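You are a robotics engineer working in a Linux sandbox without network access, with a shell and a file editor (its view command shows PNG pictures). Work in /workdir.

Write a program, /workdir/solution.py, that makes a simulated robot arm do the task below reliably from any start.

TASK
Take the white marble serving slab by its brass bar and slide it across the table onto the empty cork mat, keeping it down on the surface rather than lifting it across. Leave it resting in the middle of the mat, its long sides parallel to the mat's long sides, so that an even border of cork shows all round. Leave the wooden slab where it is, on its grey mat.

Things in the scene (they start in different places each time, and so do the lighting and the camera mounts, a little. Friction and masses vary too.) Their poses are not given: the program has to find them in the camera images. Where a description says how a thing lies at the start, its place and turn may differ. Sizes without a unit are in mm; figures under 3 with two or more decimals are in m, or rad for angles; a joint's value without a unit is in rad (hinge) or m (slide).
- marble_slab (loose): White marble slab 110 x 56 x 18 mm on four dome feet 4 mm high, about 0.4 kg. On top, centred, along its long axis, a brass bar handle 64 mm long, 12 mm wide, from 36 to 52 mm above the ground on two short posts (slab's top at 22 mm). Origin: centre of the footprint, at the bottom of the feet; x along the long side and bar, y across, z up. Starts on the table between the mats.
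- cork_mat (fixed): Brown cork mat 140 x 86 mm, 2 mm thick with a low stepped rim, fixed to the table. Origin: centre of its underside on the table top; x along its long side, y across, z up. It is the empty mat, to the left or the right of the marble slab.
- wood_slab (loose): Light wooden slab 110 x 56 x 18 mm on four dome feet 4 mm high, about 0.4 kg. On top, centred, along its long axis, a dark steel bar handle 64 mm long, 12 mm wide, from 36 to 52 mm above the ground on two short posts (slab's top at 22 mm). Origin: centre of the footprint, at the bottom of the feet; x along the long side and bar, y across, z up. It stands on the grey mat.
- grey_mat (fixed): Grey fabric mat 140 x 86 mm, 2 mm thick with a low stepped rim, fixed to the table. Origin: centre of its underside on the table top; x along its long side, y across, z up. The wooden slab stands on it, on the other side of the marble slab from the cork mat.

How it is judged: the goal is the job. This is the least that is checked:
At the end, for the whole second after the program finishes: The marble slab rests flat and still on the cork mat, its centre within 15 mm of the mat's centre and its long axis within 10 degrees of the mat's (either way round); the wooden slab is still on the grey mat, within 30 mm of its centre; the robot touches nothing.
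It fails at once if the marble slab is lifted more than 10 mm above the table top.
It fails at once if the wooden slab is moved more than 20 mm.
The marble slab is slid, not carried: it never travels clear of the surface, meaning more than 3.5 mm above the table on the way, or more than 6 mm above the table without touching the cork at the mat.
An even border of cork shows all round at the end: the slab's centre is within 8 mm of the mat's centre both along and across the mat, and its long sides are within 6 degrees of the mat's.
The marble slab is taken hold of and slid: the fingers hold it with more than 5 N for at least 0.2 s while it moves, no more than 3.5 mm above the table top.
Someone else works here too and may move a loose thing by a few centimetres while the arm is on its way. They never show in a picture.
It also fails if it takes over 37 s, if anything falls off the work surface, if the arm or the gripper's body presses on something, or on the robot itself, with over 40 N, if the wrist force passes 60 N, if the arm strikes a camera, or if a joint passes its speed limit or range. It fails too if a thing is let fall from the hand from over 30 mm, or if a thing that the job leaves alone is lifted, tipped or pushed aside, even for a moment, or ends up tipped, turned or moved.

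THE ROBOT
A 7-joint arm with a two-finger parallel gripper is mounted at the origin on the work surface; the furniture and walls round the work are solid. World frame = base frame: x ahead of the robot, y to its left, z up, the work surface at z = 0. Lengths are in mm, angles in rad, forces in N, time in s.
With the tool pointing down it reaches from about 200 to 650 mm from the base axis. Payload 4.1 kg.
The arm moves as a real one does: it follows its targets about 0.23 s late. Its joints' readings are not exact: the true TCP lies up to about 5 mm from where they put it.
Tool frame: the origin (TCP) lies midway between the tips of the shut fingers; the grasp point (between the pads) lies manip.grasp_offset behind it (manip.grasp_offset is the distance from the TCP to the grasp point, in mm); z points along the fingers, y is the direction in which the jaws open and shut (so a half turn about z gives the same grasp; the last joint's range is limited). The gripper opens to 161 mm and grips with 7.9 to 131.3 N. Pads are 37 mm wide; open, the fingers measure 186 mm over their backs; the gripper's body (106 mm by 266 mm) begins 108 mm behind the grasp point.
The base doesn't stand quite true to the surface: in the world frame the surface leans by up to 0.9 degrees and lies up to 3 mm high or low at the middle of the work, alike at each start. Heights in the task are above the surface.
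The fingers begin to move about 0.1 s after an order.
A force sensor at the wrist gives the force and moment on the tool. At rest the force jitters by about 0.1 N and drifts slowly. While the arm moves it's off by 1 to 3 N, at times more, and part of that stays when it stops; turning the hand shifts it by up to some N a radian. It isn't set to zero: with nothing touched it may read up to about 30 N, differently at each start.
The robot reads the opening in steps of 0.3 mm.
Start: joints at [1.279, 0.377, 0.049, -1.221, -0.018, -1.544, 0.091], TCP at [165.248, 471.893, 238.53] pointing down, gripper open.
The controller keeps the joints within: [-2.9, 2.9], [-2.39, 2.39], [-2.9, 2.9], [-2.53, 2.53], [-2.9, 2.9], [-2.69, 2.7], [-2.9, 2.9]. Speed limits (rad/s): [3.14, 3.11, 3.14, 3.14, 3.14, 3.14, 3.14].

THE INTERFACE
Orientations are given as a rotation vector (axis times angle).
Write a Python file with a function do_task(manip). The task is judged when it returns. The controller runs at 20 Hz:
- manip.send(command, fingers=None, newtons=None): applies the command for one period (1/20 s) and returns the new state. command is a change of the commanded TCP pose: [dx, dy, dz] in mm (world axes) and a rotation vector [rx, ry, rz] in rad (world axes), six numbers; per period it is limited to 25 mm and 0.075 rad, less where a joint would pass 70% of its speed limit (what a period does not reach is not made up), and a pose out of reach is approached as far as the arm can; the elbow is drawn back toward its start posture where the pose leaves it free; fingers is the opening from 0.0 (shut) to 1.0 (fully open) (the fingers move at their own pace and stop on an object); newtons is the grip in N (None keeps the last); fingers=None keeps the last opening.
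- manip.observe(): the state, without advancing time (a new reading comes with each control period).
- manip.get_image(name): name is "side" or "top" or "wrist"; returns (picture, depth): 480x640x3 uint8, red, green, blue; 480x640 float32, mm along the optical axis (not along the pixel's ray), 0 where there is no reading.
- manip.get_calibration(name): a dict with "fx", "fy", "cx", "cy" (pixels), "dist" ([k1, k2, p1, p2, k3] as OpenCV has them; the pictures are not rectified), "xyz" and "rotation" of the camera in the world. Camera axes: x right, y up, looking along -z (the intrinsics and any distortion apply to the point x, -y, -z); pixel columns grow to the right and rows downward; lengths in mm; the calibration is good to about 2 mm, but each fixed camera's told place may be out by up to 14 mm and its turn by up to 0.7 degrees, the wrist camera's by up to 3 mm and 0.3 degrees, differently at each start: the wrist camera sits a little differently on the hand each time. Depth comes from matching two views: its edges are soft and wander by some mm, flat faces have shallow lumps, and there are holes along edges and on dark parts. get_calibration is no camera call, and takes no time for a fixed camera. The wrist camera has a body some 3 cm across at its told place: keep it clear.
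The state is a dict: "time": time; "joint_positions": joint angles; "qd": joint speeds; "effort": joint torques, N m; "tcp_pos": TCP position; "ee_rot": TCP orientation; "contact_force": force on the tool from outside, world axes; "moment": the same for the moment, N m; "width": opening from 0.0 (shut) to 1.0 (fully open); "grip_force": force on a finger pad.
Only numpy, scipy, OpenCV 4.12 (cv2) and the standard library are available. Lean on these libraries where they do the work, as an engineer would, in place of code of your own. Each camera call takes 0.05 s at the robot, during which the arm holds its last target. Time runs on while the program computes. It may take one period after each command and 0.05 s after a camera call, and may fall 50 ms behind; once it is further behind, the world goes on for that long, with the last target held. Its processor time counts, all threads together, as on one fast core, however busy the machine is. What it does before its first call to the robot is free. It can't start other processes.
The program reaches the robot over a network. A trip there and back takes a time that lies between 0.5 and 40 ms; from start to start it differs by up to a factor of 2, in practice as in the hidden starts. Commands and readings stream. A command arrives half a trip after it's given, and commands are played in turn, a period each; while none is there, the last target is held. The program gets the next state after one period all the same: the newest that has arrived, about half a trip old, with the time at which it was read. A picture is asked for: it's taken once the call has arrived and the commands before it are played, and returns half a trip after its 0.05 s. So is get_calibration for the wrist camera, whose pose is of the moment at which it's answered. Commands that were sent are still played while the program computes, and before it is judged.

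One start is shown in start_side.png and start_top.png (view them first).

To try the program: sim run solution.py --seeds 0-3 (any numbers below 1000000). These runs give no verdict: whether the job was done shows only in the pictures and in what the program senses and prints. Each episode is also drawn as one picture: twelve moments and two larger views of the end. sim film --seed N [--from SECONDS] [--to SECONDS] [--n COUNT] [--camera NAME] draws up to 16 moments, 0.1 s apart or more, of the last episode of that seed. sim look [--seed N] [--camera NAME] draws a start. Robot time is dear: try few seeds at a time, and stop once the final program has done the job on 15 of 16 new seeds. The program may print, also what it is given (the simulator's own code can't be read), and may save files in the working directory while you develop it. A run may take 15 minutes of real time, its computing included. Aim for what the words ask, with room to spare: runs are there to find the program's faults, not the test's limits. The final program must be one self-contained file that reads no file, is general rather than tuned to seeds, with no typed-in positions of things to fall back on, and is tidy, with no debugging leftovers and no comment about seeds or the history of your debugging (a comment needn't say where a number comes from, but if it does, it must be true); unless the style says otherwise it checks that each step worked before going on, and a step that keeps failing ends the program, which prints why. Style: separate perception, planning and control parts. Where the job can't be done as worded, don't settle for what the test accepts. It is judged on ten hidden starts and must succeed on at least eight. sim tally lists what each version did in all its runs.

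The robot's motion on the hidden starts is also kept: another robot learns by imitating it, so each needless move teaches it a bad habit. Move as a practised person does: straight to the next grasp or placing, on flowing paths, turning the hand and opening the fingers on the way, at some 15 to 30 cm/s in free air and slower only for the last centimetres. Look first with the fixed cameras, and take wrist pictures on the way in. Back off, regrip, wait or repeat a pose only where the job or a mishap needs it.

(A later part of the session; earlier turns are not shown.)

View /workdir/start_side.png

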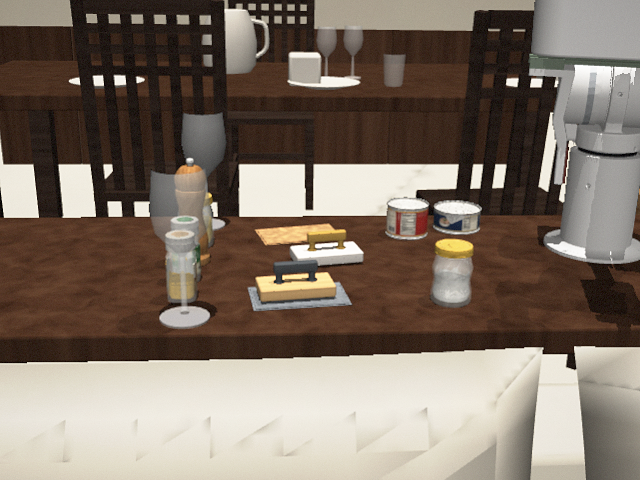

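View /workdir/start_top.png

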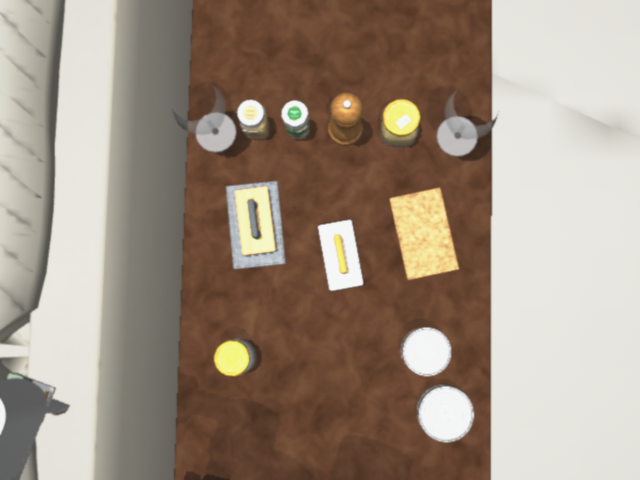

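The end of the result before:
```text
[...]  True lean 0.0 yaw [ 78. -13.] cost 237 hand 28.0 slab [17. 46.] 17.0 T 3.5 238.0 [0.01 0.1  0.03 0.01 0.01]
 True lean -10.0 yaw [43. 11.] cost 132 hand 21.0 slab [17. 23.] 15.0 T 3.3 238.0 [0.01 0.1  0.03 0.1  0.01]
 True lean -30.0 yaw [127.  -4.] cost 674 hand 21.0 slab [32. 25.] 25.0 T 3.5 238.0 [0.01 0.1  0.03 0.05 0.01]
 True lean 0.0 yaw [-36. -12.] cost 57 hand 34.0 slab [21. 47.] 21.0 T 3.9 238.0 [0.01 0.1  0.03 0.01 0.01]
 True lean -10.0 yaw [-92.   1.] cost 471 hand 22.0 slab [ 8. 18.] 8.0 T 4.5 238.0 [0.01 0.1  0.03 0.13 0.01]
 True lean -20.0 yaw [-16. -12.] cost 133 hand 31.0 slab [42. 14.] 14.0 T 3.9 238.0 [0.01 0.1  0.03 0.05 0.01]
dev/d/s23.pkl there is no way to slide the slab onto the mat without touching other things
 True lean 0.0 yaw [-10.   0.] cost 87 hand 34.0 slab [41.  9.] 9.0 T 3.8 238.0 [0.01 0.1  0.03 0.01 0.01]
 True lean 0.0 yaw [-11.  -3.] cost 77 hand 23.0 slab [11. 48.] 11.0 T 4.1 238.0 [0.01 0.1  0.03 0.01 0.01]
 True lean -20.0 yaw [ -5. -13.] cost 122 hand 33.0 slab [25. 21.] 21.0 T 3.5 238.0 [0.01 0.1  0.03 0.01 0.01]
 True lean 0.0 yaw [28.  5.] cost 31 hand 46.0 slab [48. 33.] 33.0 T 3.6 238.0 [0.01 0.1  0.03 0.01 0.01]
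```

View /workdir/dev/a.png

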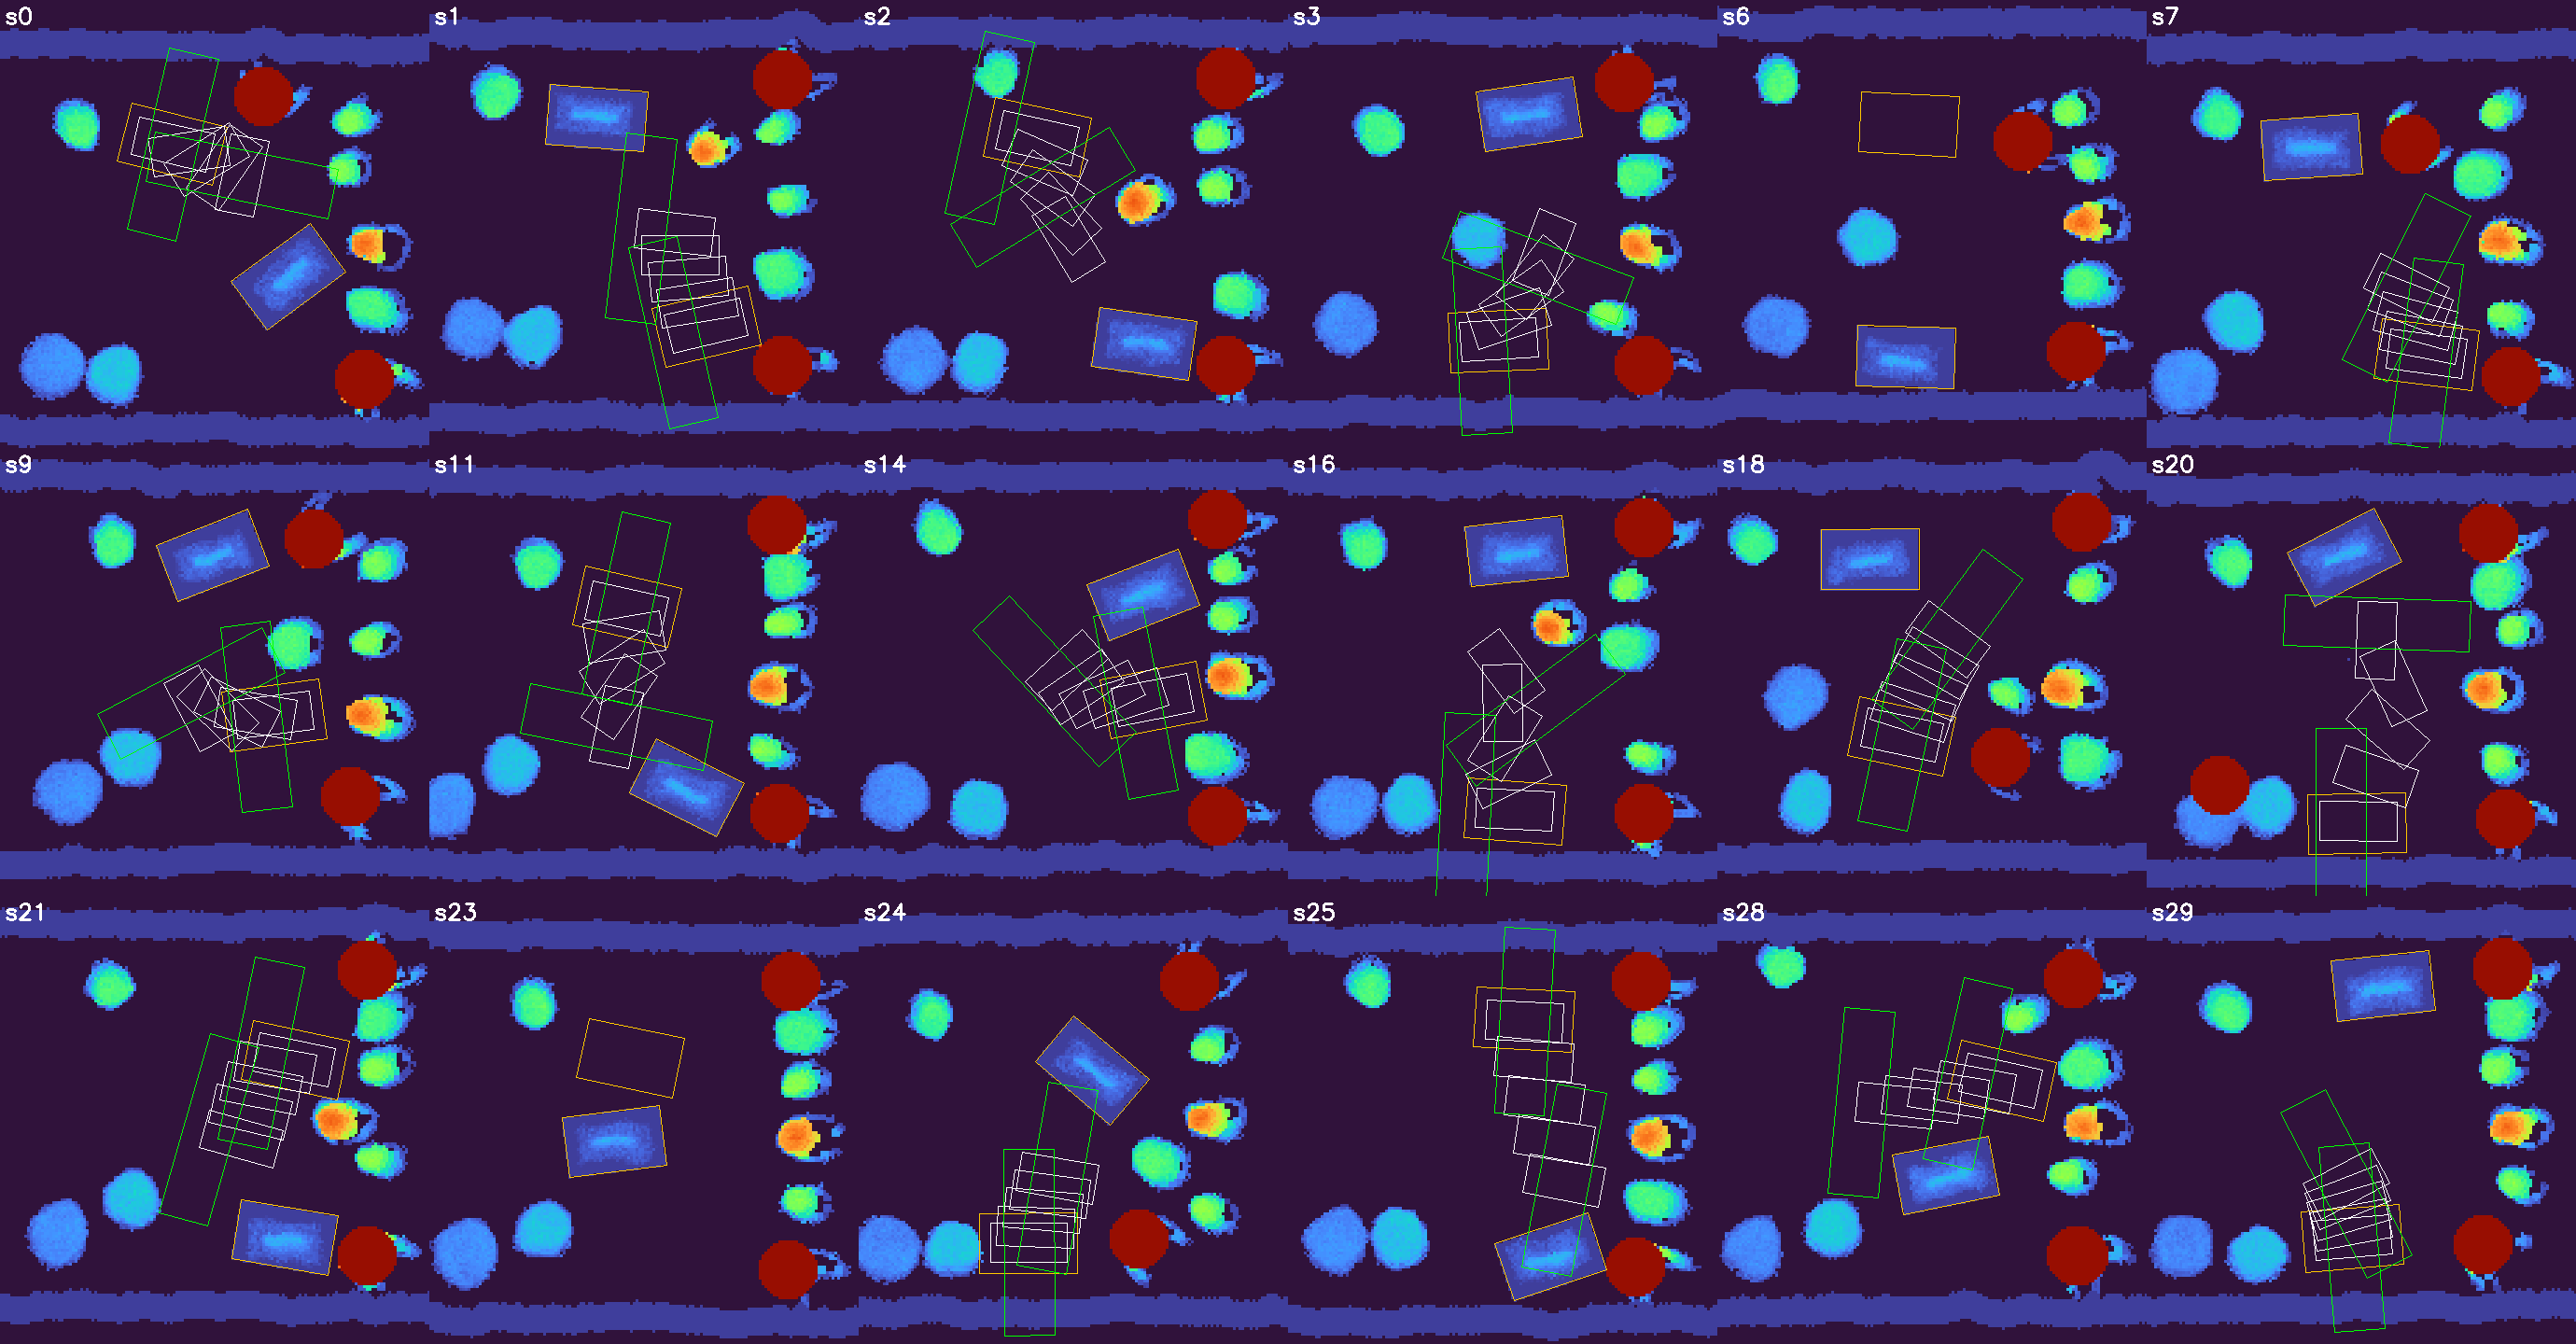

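```bash
cd /workdir; sim run solution.py --seeds 11,13
```

```text
seed 11: ran (11.07 s, 0.14 s of it while the program computed)
  peaks (forces smoothed over 0.04 s; joint_speed as a share of its limit): {'wrist_N': 11.67, 'joint_speed': 0.33}
  printed:
    plan 0.0 16.538673 [[431.75  -8.46   1.37]
     [446.04 163.29  -0.23]]
    sight 2.34 [371.99 101.01 198.83   1.36  -0.  ] [450.42 -14.92   1.37] [465.06 156.94   2.9 ] [19.02 -6.35] [-0.01 -0.25] 0.6
    sight 2.84 [428.85   7.15 157.01   1.36  -0.  ] [449.58 -15.19   1.36] [464.83 156.24   2.9 ] [18.8  -7.05] [-0.05 -0.26] -0.53
    sight 3.33 [449.42 -15.51  87.52   1.36   0.  ] [448.38 -13.     1.36] [463.58 157.85   2.9 ] [17.54 -5.44] [-0.06 -0.26] 1.11
    hold 4.12 [-0.73 -0.02  0.01] [0. 0. 0.] [-0.1  -0.25] 0.29 1.1
    s 4.58 [448.29 -12.91  33.33   1.36  -0.  ] 33.5 -0.12 [ 0.47 -0.37 -7.12] 30.0 11.88
    s 4.62 [448.3  -12.92  33.34   1.36  -0.  ] 33.5 -0.18 [ 0.01  0.27 -2.29] 30.0 11.88
    s 4.68 [448.3  -12.9   33.34   1.36  -0.  ] 33.5 -0.24 [-0.13  0.24 -1.84] 30.0 11.88
    s 4.72 [448.29 -12.83  33.34   1.36   0.  ] 33.5 -0.3 [ 0.1  -0.2  -2.09] 30.0 11.88
    s 4.78 [448.27 -12.65  33.33   1.35   0.  ] 33.5 -0.37 [-0.08 -0.54 -2.23] 30.0 11.88
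    s 4.82 [448.3  -12.36  33.32   1.35   0.  ] 33.5 -0.42 [-0.52 -0.73 -1.81] 30.0 11.88
    s 4.88 [448.37 -11.87  33.32   1.34   0.  ] 33.5 -0.48 [-0.46 -0.73 -1.66] 30.0 11.88
    s 4.92 [448.46 -10.72  33.33   1.33   0.  ] 33.5 -0.53 [-0.1  -1.62 -1.27] 30.0 11.88
    s 4.97 [448.49  -9.02  33.33   1.31   0.  ] 33.5 -0.59 [-0.31 -1.92 -1.73] 30.0 11.88
    s 5.03 [448.57  -7.17  33.33   1.29   0.  ] 33.5 -0.64 [-0.31 -2.55 -1.29] 30.0 11.88
    s 5.08 [448.9   -4.83  33.32   1.27   0.  ] 33.5 -0.69 [-1.09 -2.57 -0.95] 30.0 11.88
    s 5.12 [449.41  -1.97  33.31   1.24   0.  ] 33.5 -0.73 [-1.77 -2.86 -0.44] 30.0 11.88
    s 5.18 [449.94   1.35  33.31   1.21   0.  ] 33.5 -0.76 [-1.62 -2.11  0.42] 30.0 11.88
    s 5.22 [450.39   5.15  33.31   1.17   0.  ] 33.5 -0.79 [-1.03 -2.53  0.66] 30.0 11.88
    s 5.28 [450.83   9.32  33.31   1.13   0.  ] 33.5 -0.82 [-0.95 -2.66  0.27] 30.0 11.88
    s 5.32 [451.27  13.79  33.31   1.09   0.  ] 33.5 -0.84 [-1.18 -4.08  1.21] 30.0 11.88
    s 5.38 [451.72  18.46  33.31   1.04   0.  ] 33.5 -0.86 [-2.04 -3.9   1.9 ] 30.0 11.88
    s 5.42 [452.16  23.21  33.32   1.     0.  ] 33.5 -0.85 [-2.1  -3.75  3.04] 30.0 11.88
    s 5.48 [452.59  27.91  33.32   0.95   0.  ] 33.5 -0.84 [-1.75 -4.73  4.04] 30.0 11.88
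    s 5.52 [452.99  32.47  33.33   0.91   0.  ] 33.5 -0.83 [-2.03 -5.08  4.22] 30.0 11.88
    s 5.58 [453.38  36.84  33.33   0.87   0.  ] 33.5 -0.81 [-1.7  -5.2   4.88] 30.0 11.88
    s 5.62 [453.75  41.01  33.35   0.83   0.  ] 33.5 -0.78 [-2.28 -5.93  5.48] 30.0 11.88
    s 5.68 [454.11  44.97  33.36   0.79   0.  ] 33.5 -0.75 [-2.63 -5.64  5.35] 30.0 11.88
    s 5.72 [454.47  48.7   33.37   0.76   0.  ] 33.84 -0.73 [-2.47 -6.    4.51] 30.0 11.88
    s 5.78 [454.82  52.23  33.38   0.73   0.  ] 34.28 -0.7 [-2.56 -6.48  5.55] 30.0 11.88
    s 5.82 [455.17  55.59  33.41   0.7    0.  ] 34.73 -0.67 [-2.54 -6.11  5.32] 30.0 11.88
    s 5.88 [455.54  58.98  33.45   0.67   0.  ] 35.16 -0.66 [-2.02 -5.8   3.69] 30.0 11.88
    s 5.92 [455.92  62.53  33.51   0.64   0.  ] 35.5 -0.67 [-0.81 -4.3   2.51] 30.0 11.88
    s 5.98 [456.26  66.16  33.61   0.61  -0.  ] 35.5 -0.71 [ 0.14 -2.18 -0.17] 30.0 11.88
    s 6.02 [456.46  69.67  33.75   0.59  -0.  ] 35.5 -0.77 [-0.02 -0.78 -2.42] 30.0 11.88
    s 6.08 [456.55  72.8   33.93   0.56  -0.  ] 35.5 -0.85 [-0.13 -0.19 -3.66] 30.0 11.88
    s 6.12 [456.43  75.03  34.19   0.53   0.  ] 35.5 -0.91 [-1.16 -0.43 -2.15] 30.0 11.88
    s 6.18 [456.29  76.94  34.42   0.51   0.  ] 35.5 -0.95 [-1.99 -3.18  0.  ] 30.0 11.88
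    s 6.22 [456.32  79.01  34.61   0.48   0.  ] 35.5 -0.97 [-3.18 -4.08  1.21] 30.0 11.88
    s 6.28 [456.54  81.35  34.79   0.46   0.  ] 35.5 -0.97 [-3.24 -4.88  3.08] 30.0 11.88
    s 6.32 [456.96  84.09  34.87   0.43   0.  ] 35.5 -0.96 [-3.6  -5.08  3.98] 30.0 11.88
    s 6.38 [457.41  86.98  34.89   0.41   0.  ] 35.5 -0.96 [-2.45 -4.59  2.51] 30.0 11.88
    s 6.42 [457.76  89.79  34.88   0.38   0.  ] 35.5 -0.97 [-3.21 -3.99  2.43] 30.0 11.88
    s 6.48 [458.02  92.49  34.88   0.36   0.  ] 35.5 -0.98 [-2.48 -3.37  2.09] 30.0 11.88
    s 6.52 [458.25  95.13  34.88   0.33   0.  ] 35.5 -0.99 [-3.3  -3.44  2.24] 30.0 11.88
    s 6.58 [458.47  97.76  34.88   0.31   0.  ] 35.5 -1.0 [-3.29 -3.53  2.5 ] 30.0 11.88
    s 6.62 [458.71 100.39  34.88   0.28   0.  ] 35.5 -1.0 [-2.7  -4.04  2.83] 30.0 11.88
    s 6.68 [458.95 103.02  34.89   0.26   0.  ] 35.5 -1.0 [-3.2  -3.01  2.7 ] 30.0 11.88
    s 6.72 [459.19 105.66  34.89   0.23   0.  ] 35.5 -1.01 [-2.81 -4.07  2.71] 30.0 11.88
    s 6.78 [459.44 108.3   34.89   0.21   0.  ] 35.5 -1.01 [-2.35 -3.62  2.88] 30.0 11.88
    s 6.82 [459.69 110.94  34.89   0.18   0.  ] 35.5 -1.01 [-2.65 -3.74  3.1 ] 30.0 11.88
    s 6.88 [459.94 113.58  34.89   0.16   0.  ] 35.5 -1.0 [-2.38 -3.37  3.13] 30.0 11.88
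    s 6.92 [460.19 116.22  34.9    0.13   0.  ] 35.5 -1.0 [-2.81 -3.65  3.42] 30.0 11.88
    s 6.98 [460.29 118.25  35.01   0.11   0.  ] 35.5 -0.98 [-2.39 -4.74  4.44] 30.0 11.88
    s 7.02 [460.43 120.14  35.17   0.08   0.  ] 35.5 -0.92 [-3.1  -7.93  7.77] 30.0 11.88
    s 7.08 [460.79 122.41  35.25   0.06   0.  ] 35.5 -0.87 [-3.79 -7.41  7.72] 30.0 11.88
    s 7.12 [461.27 125.01  35.31   0.03   0.  ] 35.5 -0.82 [-3.08 -7.33  7.09] 30.0 11.88
    home 7.22 [-1.19 -1.58  0.  ] [461.26 160.31  -0.25] [  5.21 -32.22   0.26] True
    s 7.28 [462.55 133.42  35.36  -0.04  -0.  ] 35.5 -0.79 [-1.59 -6.22  5.13] 30.0 11.88
    s 7.32 [462.78 135.54  35.36  -0.06  -0.  ] 35.5 -0.76 [-1.12 -5.47  5.82] 30.0 11.88
    s 7.38 [462.94 137.41  35.4   -0.07  -0.  ] 35.5 -0.73 [-1.41 -6.14  5.11] 30.0 11.88
    s 7.42 [463.13 139.74  35.44  -0.1   -0.  ] 35.5 -0.73 [-1.03 -6.04  3.74] 30.0 11.88
    s 7.48 [463.3  142.2   35.51  -0.12  -0.  ] 35.5 -0.71 [-1.3  -6.05  4.02] 30.0 11.88
    s 7.52 [463.42 144.9   35.54  -0.14  -0.  ] 35.5 -0.69 [-0.74 -6.79  5.2 ] 30.0 11.88
    s 7.58 [463.5  147.71  35.54  -0.16  -0.  ] 35.5 -0.67 [-0.57 -6.36  4.8 ] 30.0 11.88
    s 7.62 [463.54 150.14  35.57  -0.18  -0.  ] 35.5 -0.64 [-0.75 -6.13  5.31] 30.0 11.88
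    s 7.68 [463.57 152.11  35.59  -0.2   -0.  ] 35.5 -0.61 [-0.85 -5.53  5.16] 30.0 11.88
    s 7.72 [463.55 153.98  35.58  -0.21  -0.  ] 35.5 -0.58 [-0.56 -5.1   5.25] 30.0 11.88
    s 7.78 [463.54 155.44  35.58  -0.22  -0.  ] 35.5 -0.56 [-0.22 -5.82  4.89] 30.0 11.88
    s 7.82 [463.54 156.06  35.5   -0.23  -0.  ] 35.5 -0.52 [-0.23 -5.81  6.29] 30.0 11.88
    s 7.88 [463.54 156.34  35.49  -0.24  -0.  ] 35.5 -0.46 [ 0.22 -7.51  8.42] 30.0 11.88
    s 7.92 [463.58 156.83  35.53  -0.24  -0.  ] 35.5 -0.39 [-0.48 -8.06  8.69] 30.0 11.88
    s 7.98 [463.66 157.7   35.59  -0.24  -0.  ] 35.5 -0.34 [-1.17 -7.21  6.97] 30.0 11.88
    s 8.02 [463.64 158.51  35.63  -0.24  -0.  ] 35.5 -0.32 [-0.39 -5.38  5.11] 30.0 11.88
    s 8.07 [463.58 159.05  35.64  -0.24  -0.  ] 35.5 -0.31 [ 0.4  -4.87  3.91] 30.0 11.88
    s 8.12 [463.55 159.39  35.63  -0.25  -0.  ] 35.5 -0.3 [ 0.31 -4.46  3.48] 30.0 11.88
    s 8.18 [463.51 159.7   35.62  -0.25  -0.  ] 35.5 -0.29 [ 0.66 -4.76  3.88] 30.0 11.88
    s 8.22 [463.49 159.89  35.62  -0.25  -0.  ] 35.5 -0.27 [ 1.05 -5.01  4.14] 30.0 11.88
    home 8.32 [-1.08 -1.09  0.  ] [461.26 160.31  -0.25] [ 1.05 -1.   -0.  ] False
    sight 9.76 [462.81 161.58 118.47  -0.25   0.  ] [462.18 158.16  -0.23] [458.8  159.51   2.9 ] [12.77 -3.78] [-0.25 -0.45] 0.75
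    Done: the slab lies +3.6 mm along, -0.5 mm across and +0.8 degrees off the middle of the mat.
seed 13: ran (9.78 s, 0.14 s of it while the program computed)
  peaks (forces smoothed over 0.04 s; joint_speed as a share of its limit): {'wrist_N': 5.89, 'joint_speed': 0.18}; upsets: ['marble_slab was moved 32 mm at 2.3 s']
  printed:
    plan 0.0 27.758972 [[496.58  85.     0.01]
     [459.97 -53.02  -0.12]]
    sight 2.45 [409.35 187.48 201.5    0.13   0.  ] [467.67  45.22   0.02] [448.86 -66.09   3.02] [-11.11 -13.06] [ 0.02 -0.28] 4.05
    replan 2.45 [-17.8  -26.72   0.  ] 0.0 27.807243
    sight 2.99 [465.45  85.98 161.5    0.01  -0.  ] [466.71  45.25   0.01] [447.64 -65.98   3.02] [-12.32 -12.96] [-0.05 -0.32] 3.88
    sight 3.48 [467.79  45.57  96.01   0.01  -0.  ] [466.92  44.23   0.01] [447.62 -66.85   3.02] [-12.35 -13.83] [-0.04 -0.31] 4.24
    hold 4.33 [-0.33  0.05 -0.  ] [0. 0. 0.] [-0.06 -0.32] 3.27 4.24
    s 4.78 [466.97  44.58  33.39   0.01   0.  ] 33.5 -0.07 [ 0.4   0.16 -2.77] 29.93 11.88
    s 4.83 [466.96  44.53  33.36   0.01   0.  ] 33.5 -0.13 [-0.11  0.51 -2.19] 29.93 11.88
    s 4.88 [466.96  44.5   33.36   0.01   0.  ] 33.5 -0.19 [ 0.08  1.13 -1.78] 29.93 11.88
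    s 4.93 [466.93  44.33  33.36   0.01   0.  ] 33.5 -0.24 [ 0.12  1.37 -1.66] 29.93 11.88
    s 4.98 [466.88  43.95  33.35   0.01   0.  ] 33.5 -0.3 [-0.06  1.44 -1.47] 29.93 11.88
    s 5.03 [466.79  43.29  33.34   0.01  -0.  ] 33.5 -0.35 [-0.09  1.48 -1.41] 29.93 11.88
    s 5.08 [466.64  42.22  33.32   0.01  -0.  ] 33.5 -0.4 [-0.25  1.76 -1.03] 29.93 11.88
    s 5.13 [466.42  40.64  33.31   0.01  -0.  ] 33.5 -0.44 [ 0.09  2.01 -0.79] 29.93 11.88
    s 5.18 [466.1   38.48  33.29   0.01  -0.  ] 33.5 -0.49 [ 0.32  2.4  -0.58] 29.93 11.88
    s 5.23 [465.67  35.73  33.27   0.    -0.  ] 33.5 -0.52 [ 0.42  3.13 -0.06] 29.93 11.88
    s 5.28 [465.14  32.39  33.25  -0.    -0.  ] 33.5 -0.56 [ 0.11  3.05 -0.23] 29.93 11.88
    s 5.33 [464.54  28.63  33.22  -0.01  -0.  ] 33.5 -0.6 [0.31 3.24 0.05] 29.94 11.88
    s 5.38 [463.9   24.64  33.19  -0.01  -0.  ] 33.5 -0.63 [0.21 2.75 0.76] 29.94 11.88
    s 5.43 [463.24  20.45  33.16  -0.01  -0.  ] 33.76 -0.64 [0.52 2.91 1.46] 29.94 11.88
    s 5.48 [462.52  16.05  33.15  -0.02  -0.  ] 34.4 -0.66 [-0.09  3.76  1.36] 29.94 11.88
    s 5.53 [461.74  11.67  33.13  -0.03  -0.  ] 35.05 -0.69 [0.18 3.68 1.19] 29.94 11.88
    s 5.58 [460.88   7.32  33.14  -0.03  -0.  ] 35.5 -0.7 [0.64 3.   1.48] 29.93 11.88
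    s 5.63 [459.87   3.02  33.21  -0.04   0.  ] 35.5 -0.74 [ 0.39  2.36 -0.25] 29.93 11.88
    s 5.68 [458.9   -1.08  33.34  -0.04   0.  ] 35.5 -0.81 [-0.42  1.24 -2.32] 29.93 11.88
    s 5.73 [458.38  -4.39  33.69  -0.05   0.  ] 35.5 -0.88 [-0.68  0.3  -2.98] 29.96 11.88
    s 5.78 [458.14  -7.48  34.2   -0.05   0.  ] 35.5 -0.91 [0.45 5.28 0.78] 29.96 11.88
    s 5.83 [457.83 -10.76  34.55  -0.05  -0.  ] 35.5 -0.92 [0.97 5.6  2.09] 29.95 11.88
    s 5.88 [457.4  -14.1   34.74  -0.06  -0.  ] 35.5 -0.93 [0.28 4.55 2.21] 29.94 11.88
    s 5.93 [456.84 -17.5   34.78  -0.06  -0.  ] 35.5 -0.93 [0.64 4.27 2.66] 29.94 11.88
    s 5.98 [456.17 -20.92  34.76  -0.07  -0.  ] 35.5 -0.94 [0.73 3.74 2.11] 29.94 11.88
    s 6.03 [455.51 -24.42  34.73  -0.07  -0.  ] 35.5 -0.95 [0.48 4.53 2.47] 29.94 11.88
    s 6.08 [454.86 -27.93  34.71  -0.07  -0.  ] 35.5 -0.95 [1.05 4.22 2.46] 29.94 11.88
    home 6.18 [-1.03 -1.01 -0.01] [447.01 -66.91  -0.12] [ 1.53 35.36  0.03] True
    s 6.23 [452.95 -38.28  34.66  -0.09  -0.  ] 35.5 -0.96 [1.07 4.42 2.48] 29.94 11.88
    s 6.28 [452.45 -40.94  34.66  -0.09  -0.  ] 35.5 -0.96 [0.67 3.06 3.12] 29.95 11.88
    s 6.33 [452.05 -43.14  34.66  -0.09  -0.  ] 35.5 -0.96 [0.85 3.78 3.08] 29.95 11.88
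    s 6.38 [451.65 -45.54  34.65  -0.09  -0.  ] 35.5 -0.95 [0.61 4.53 3.36] 29.95 11.88
    s 6.43 [451.22 -48.22  34.63  -0.1   -0.  ] 35.5 -0.95 [0.87 4.63 3.33] 29.96 11.88
    s 6.48 [450.75 -51.09  34.62  -0.1   -0.  ] 35.5 -0.94 [0.85 5.12 3.65] 29.96 11.88
    s 6.53 [450.26 -54.09  34.61  -0.1   -0.  ] 35.5 -0.93 [0.96 4.88 3.57] 29.96 11.88
    s 6.58 [449.78 -56.97  34.6   -0.1   -0.  ] 35.5 -0.93 [1.37 4.34 3.31] 29.95 11.88
    s 6.63 [449.33 -59.51  34.59  -0.1   -0.  ] 35.5 -0.93 [0.61 4.33 3.26] 29.95 11.88
    s 6.68 [448.98 -61.54  34.59  -0.1   -0.  ] 35.5 -0.93 [0.38 3.89 3.01] 29.95 11.88
    s 6.73 [448.71 -63.04  34.58  -0.1    0.  ] 35.5 -0.93 [0.17 3.47 2.91] 29.95 11.88
    s 6.78 [448.53 -64.07  34.58  -0.1    0.  ] 35.5 -0.93 [0.34 3.7  2.93] 29.95 11.88
    s 6.83 [448.42 -64.72  34.57  -0.11   0.  ] 35.5 -0.93 [0.4  3.77 3.15] 29.95 11.88
    s 6.88 [448.36 -65.11  34.57  -0.11   0.  ] 35.5 -0.92 [0.34 3.79 3.21] 29.95 11.88
    s 6.93 [448.32 -65.33  34.57  -0.1    0.  ] 35.5 -0.92 [0.09 3.96 3.31] 29.95 11.88
    home 7.02 [-1.04 -1.61 -0.  ] [447.01 -66.91  -0.12] [ 0.04 -0.    0.01] False
    sight 8.47 [448.19 -66.01 117.85  -0.11   0.  ] [447.49 -67.7   -0.1 ] [447.01 -66.91   3.02] [-12.95 -13.88] [-0.09 -0.34] 2.41
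    Done: the slab lies +0.6 mm along, -0.7 mm across and +0.9 degrees off the middle of the mat.
seed 11 drawn, picture: /workdir/pics/film_21_11.png
seed 13 drawn, picture: /workdir/pics/film_21_13.png
2 run
```

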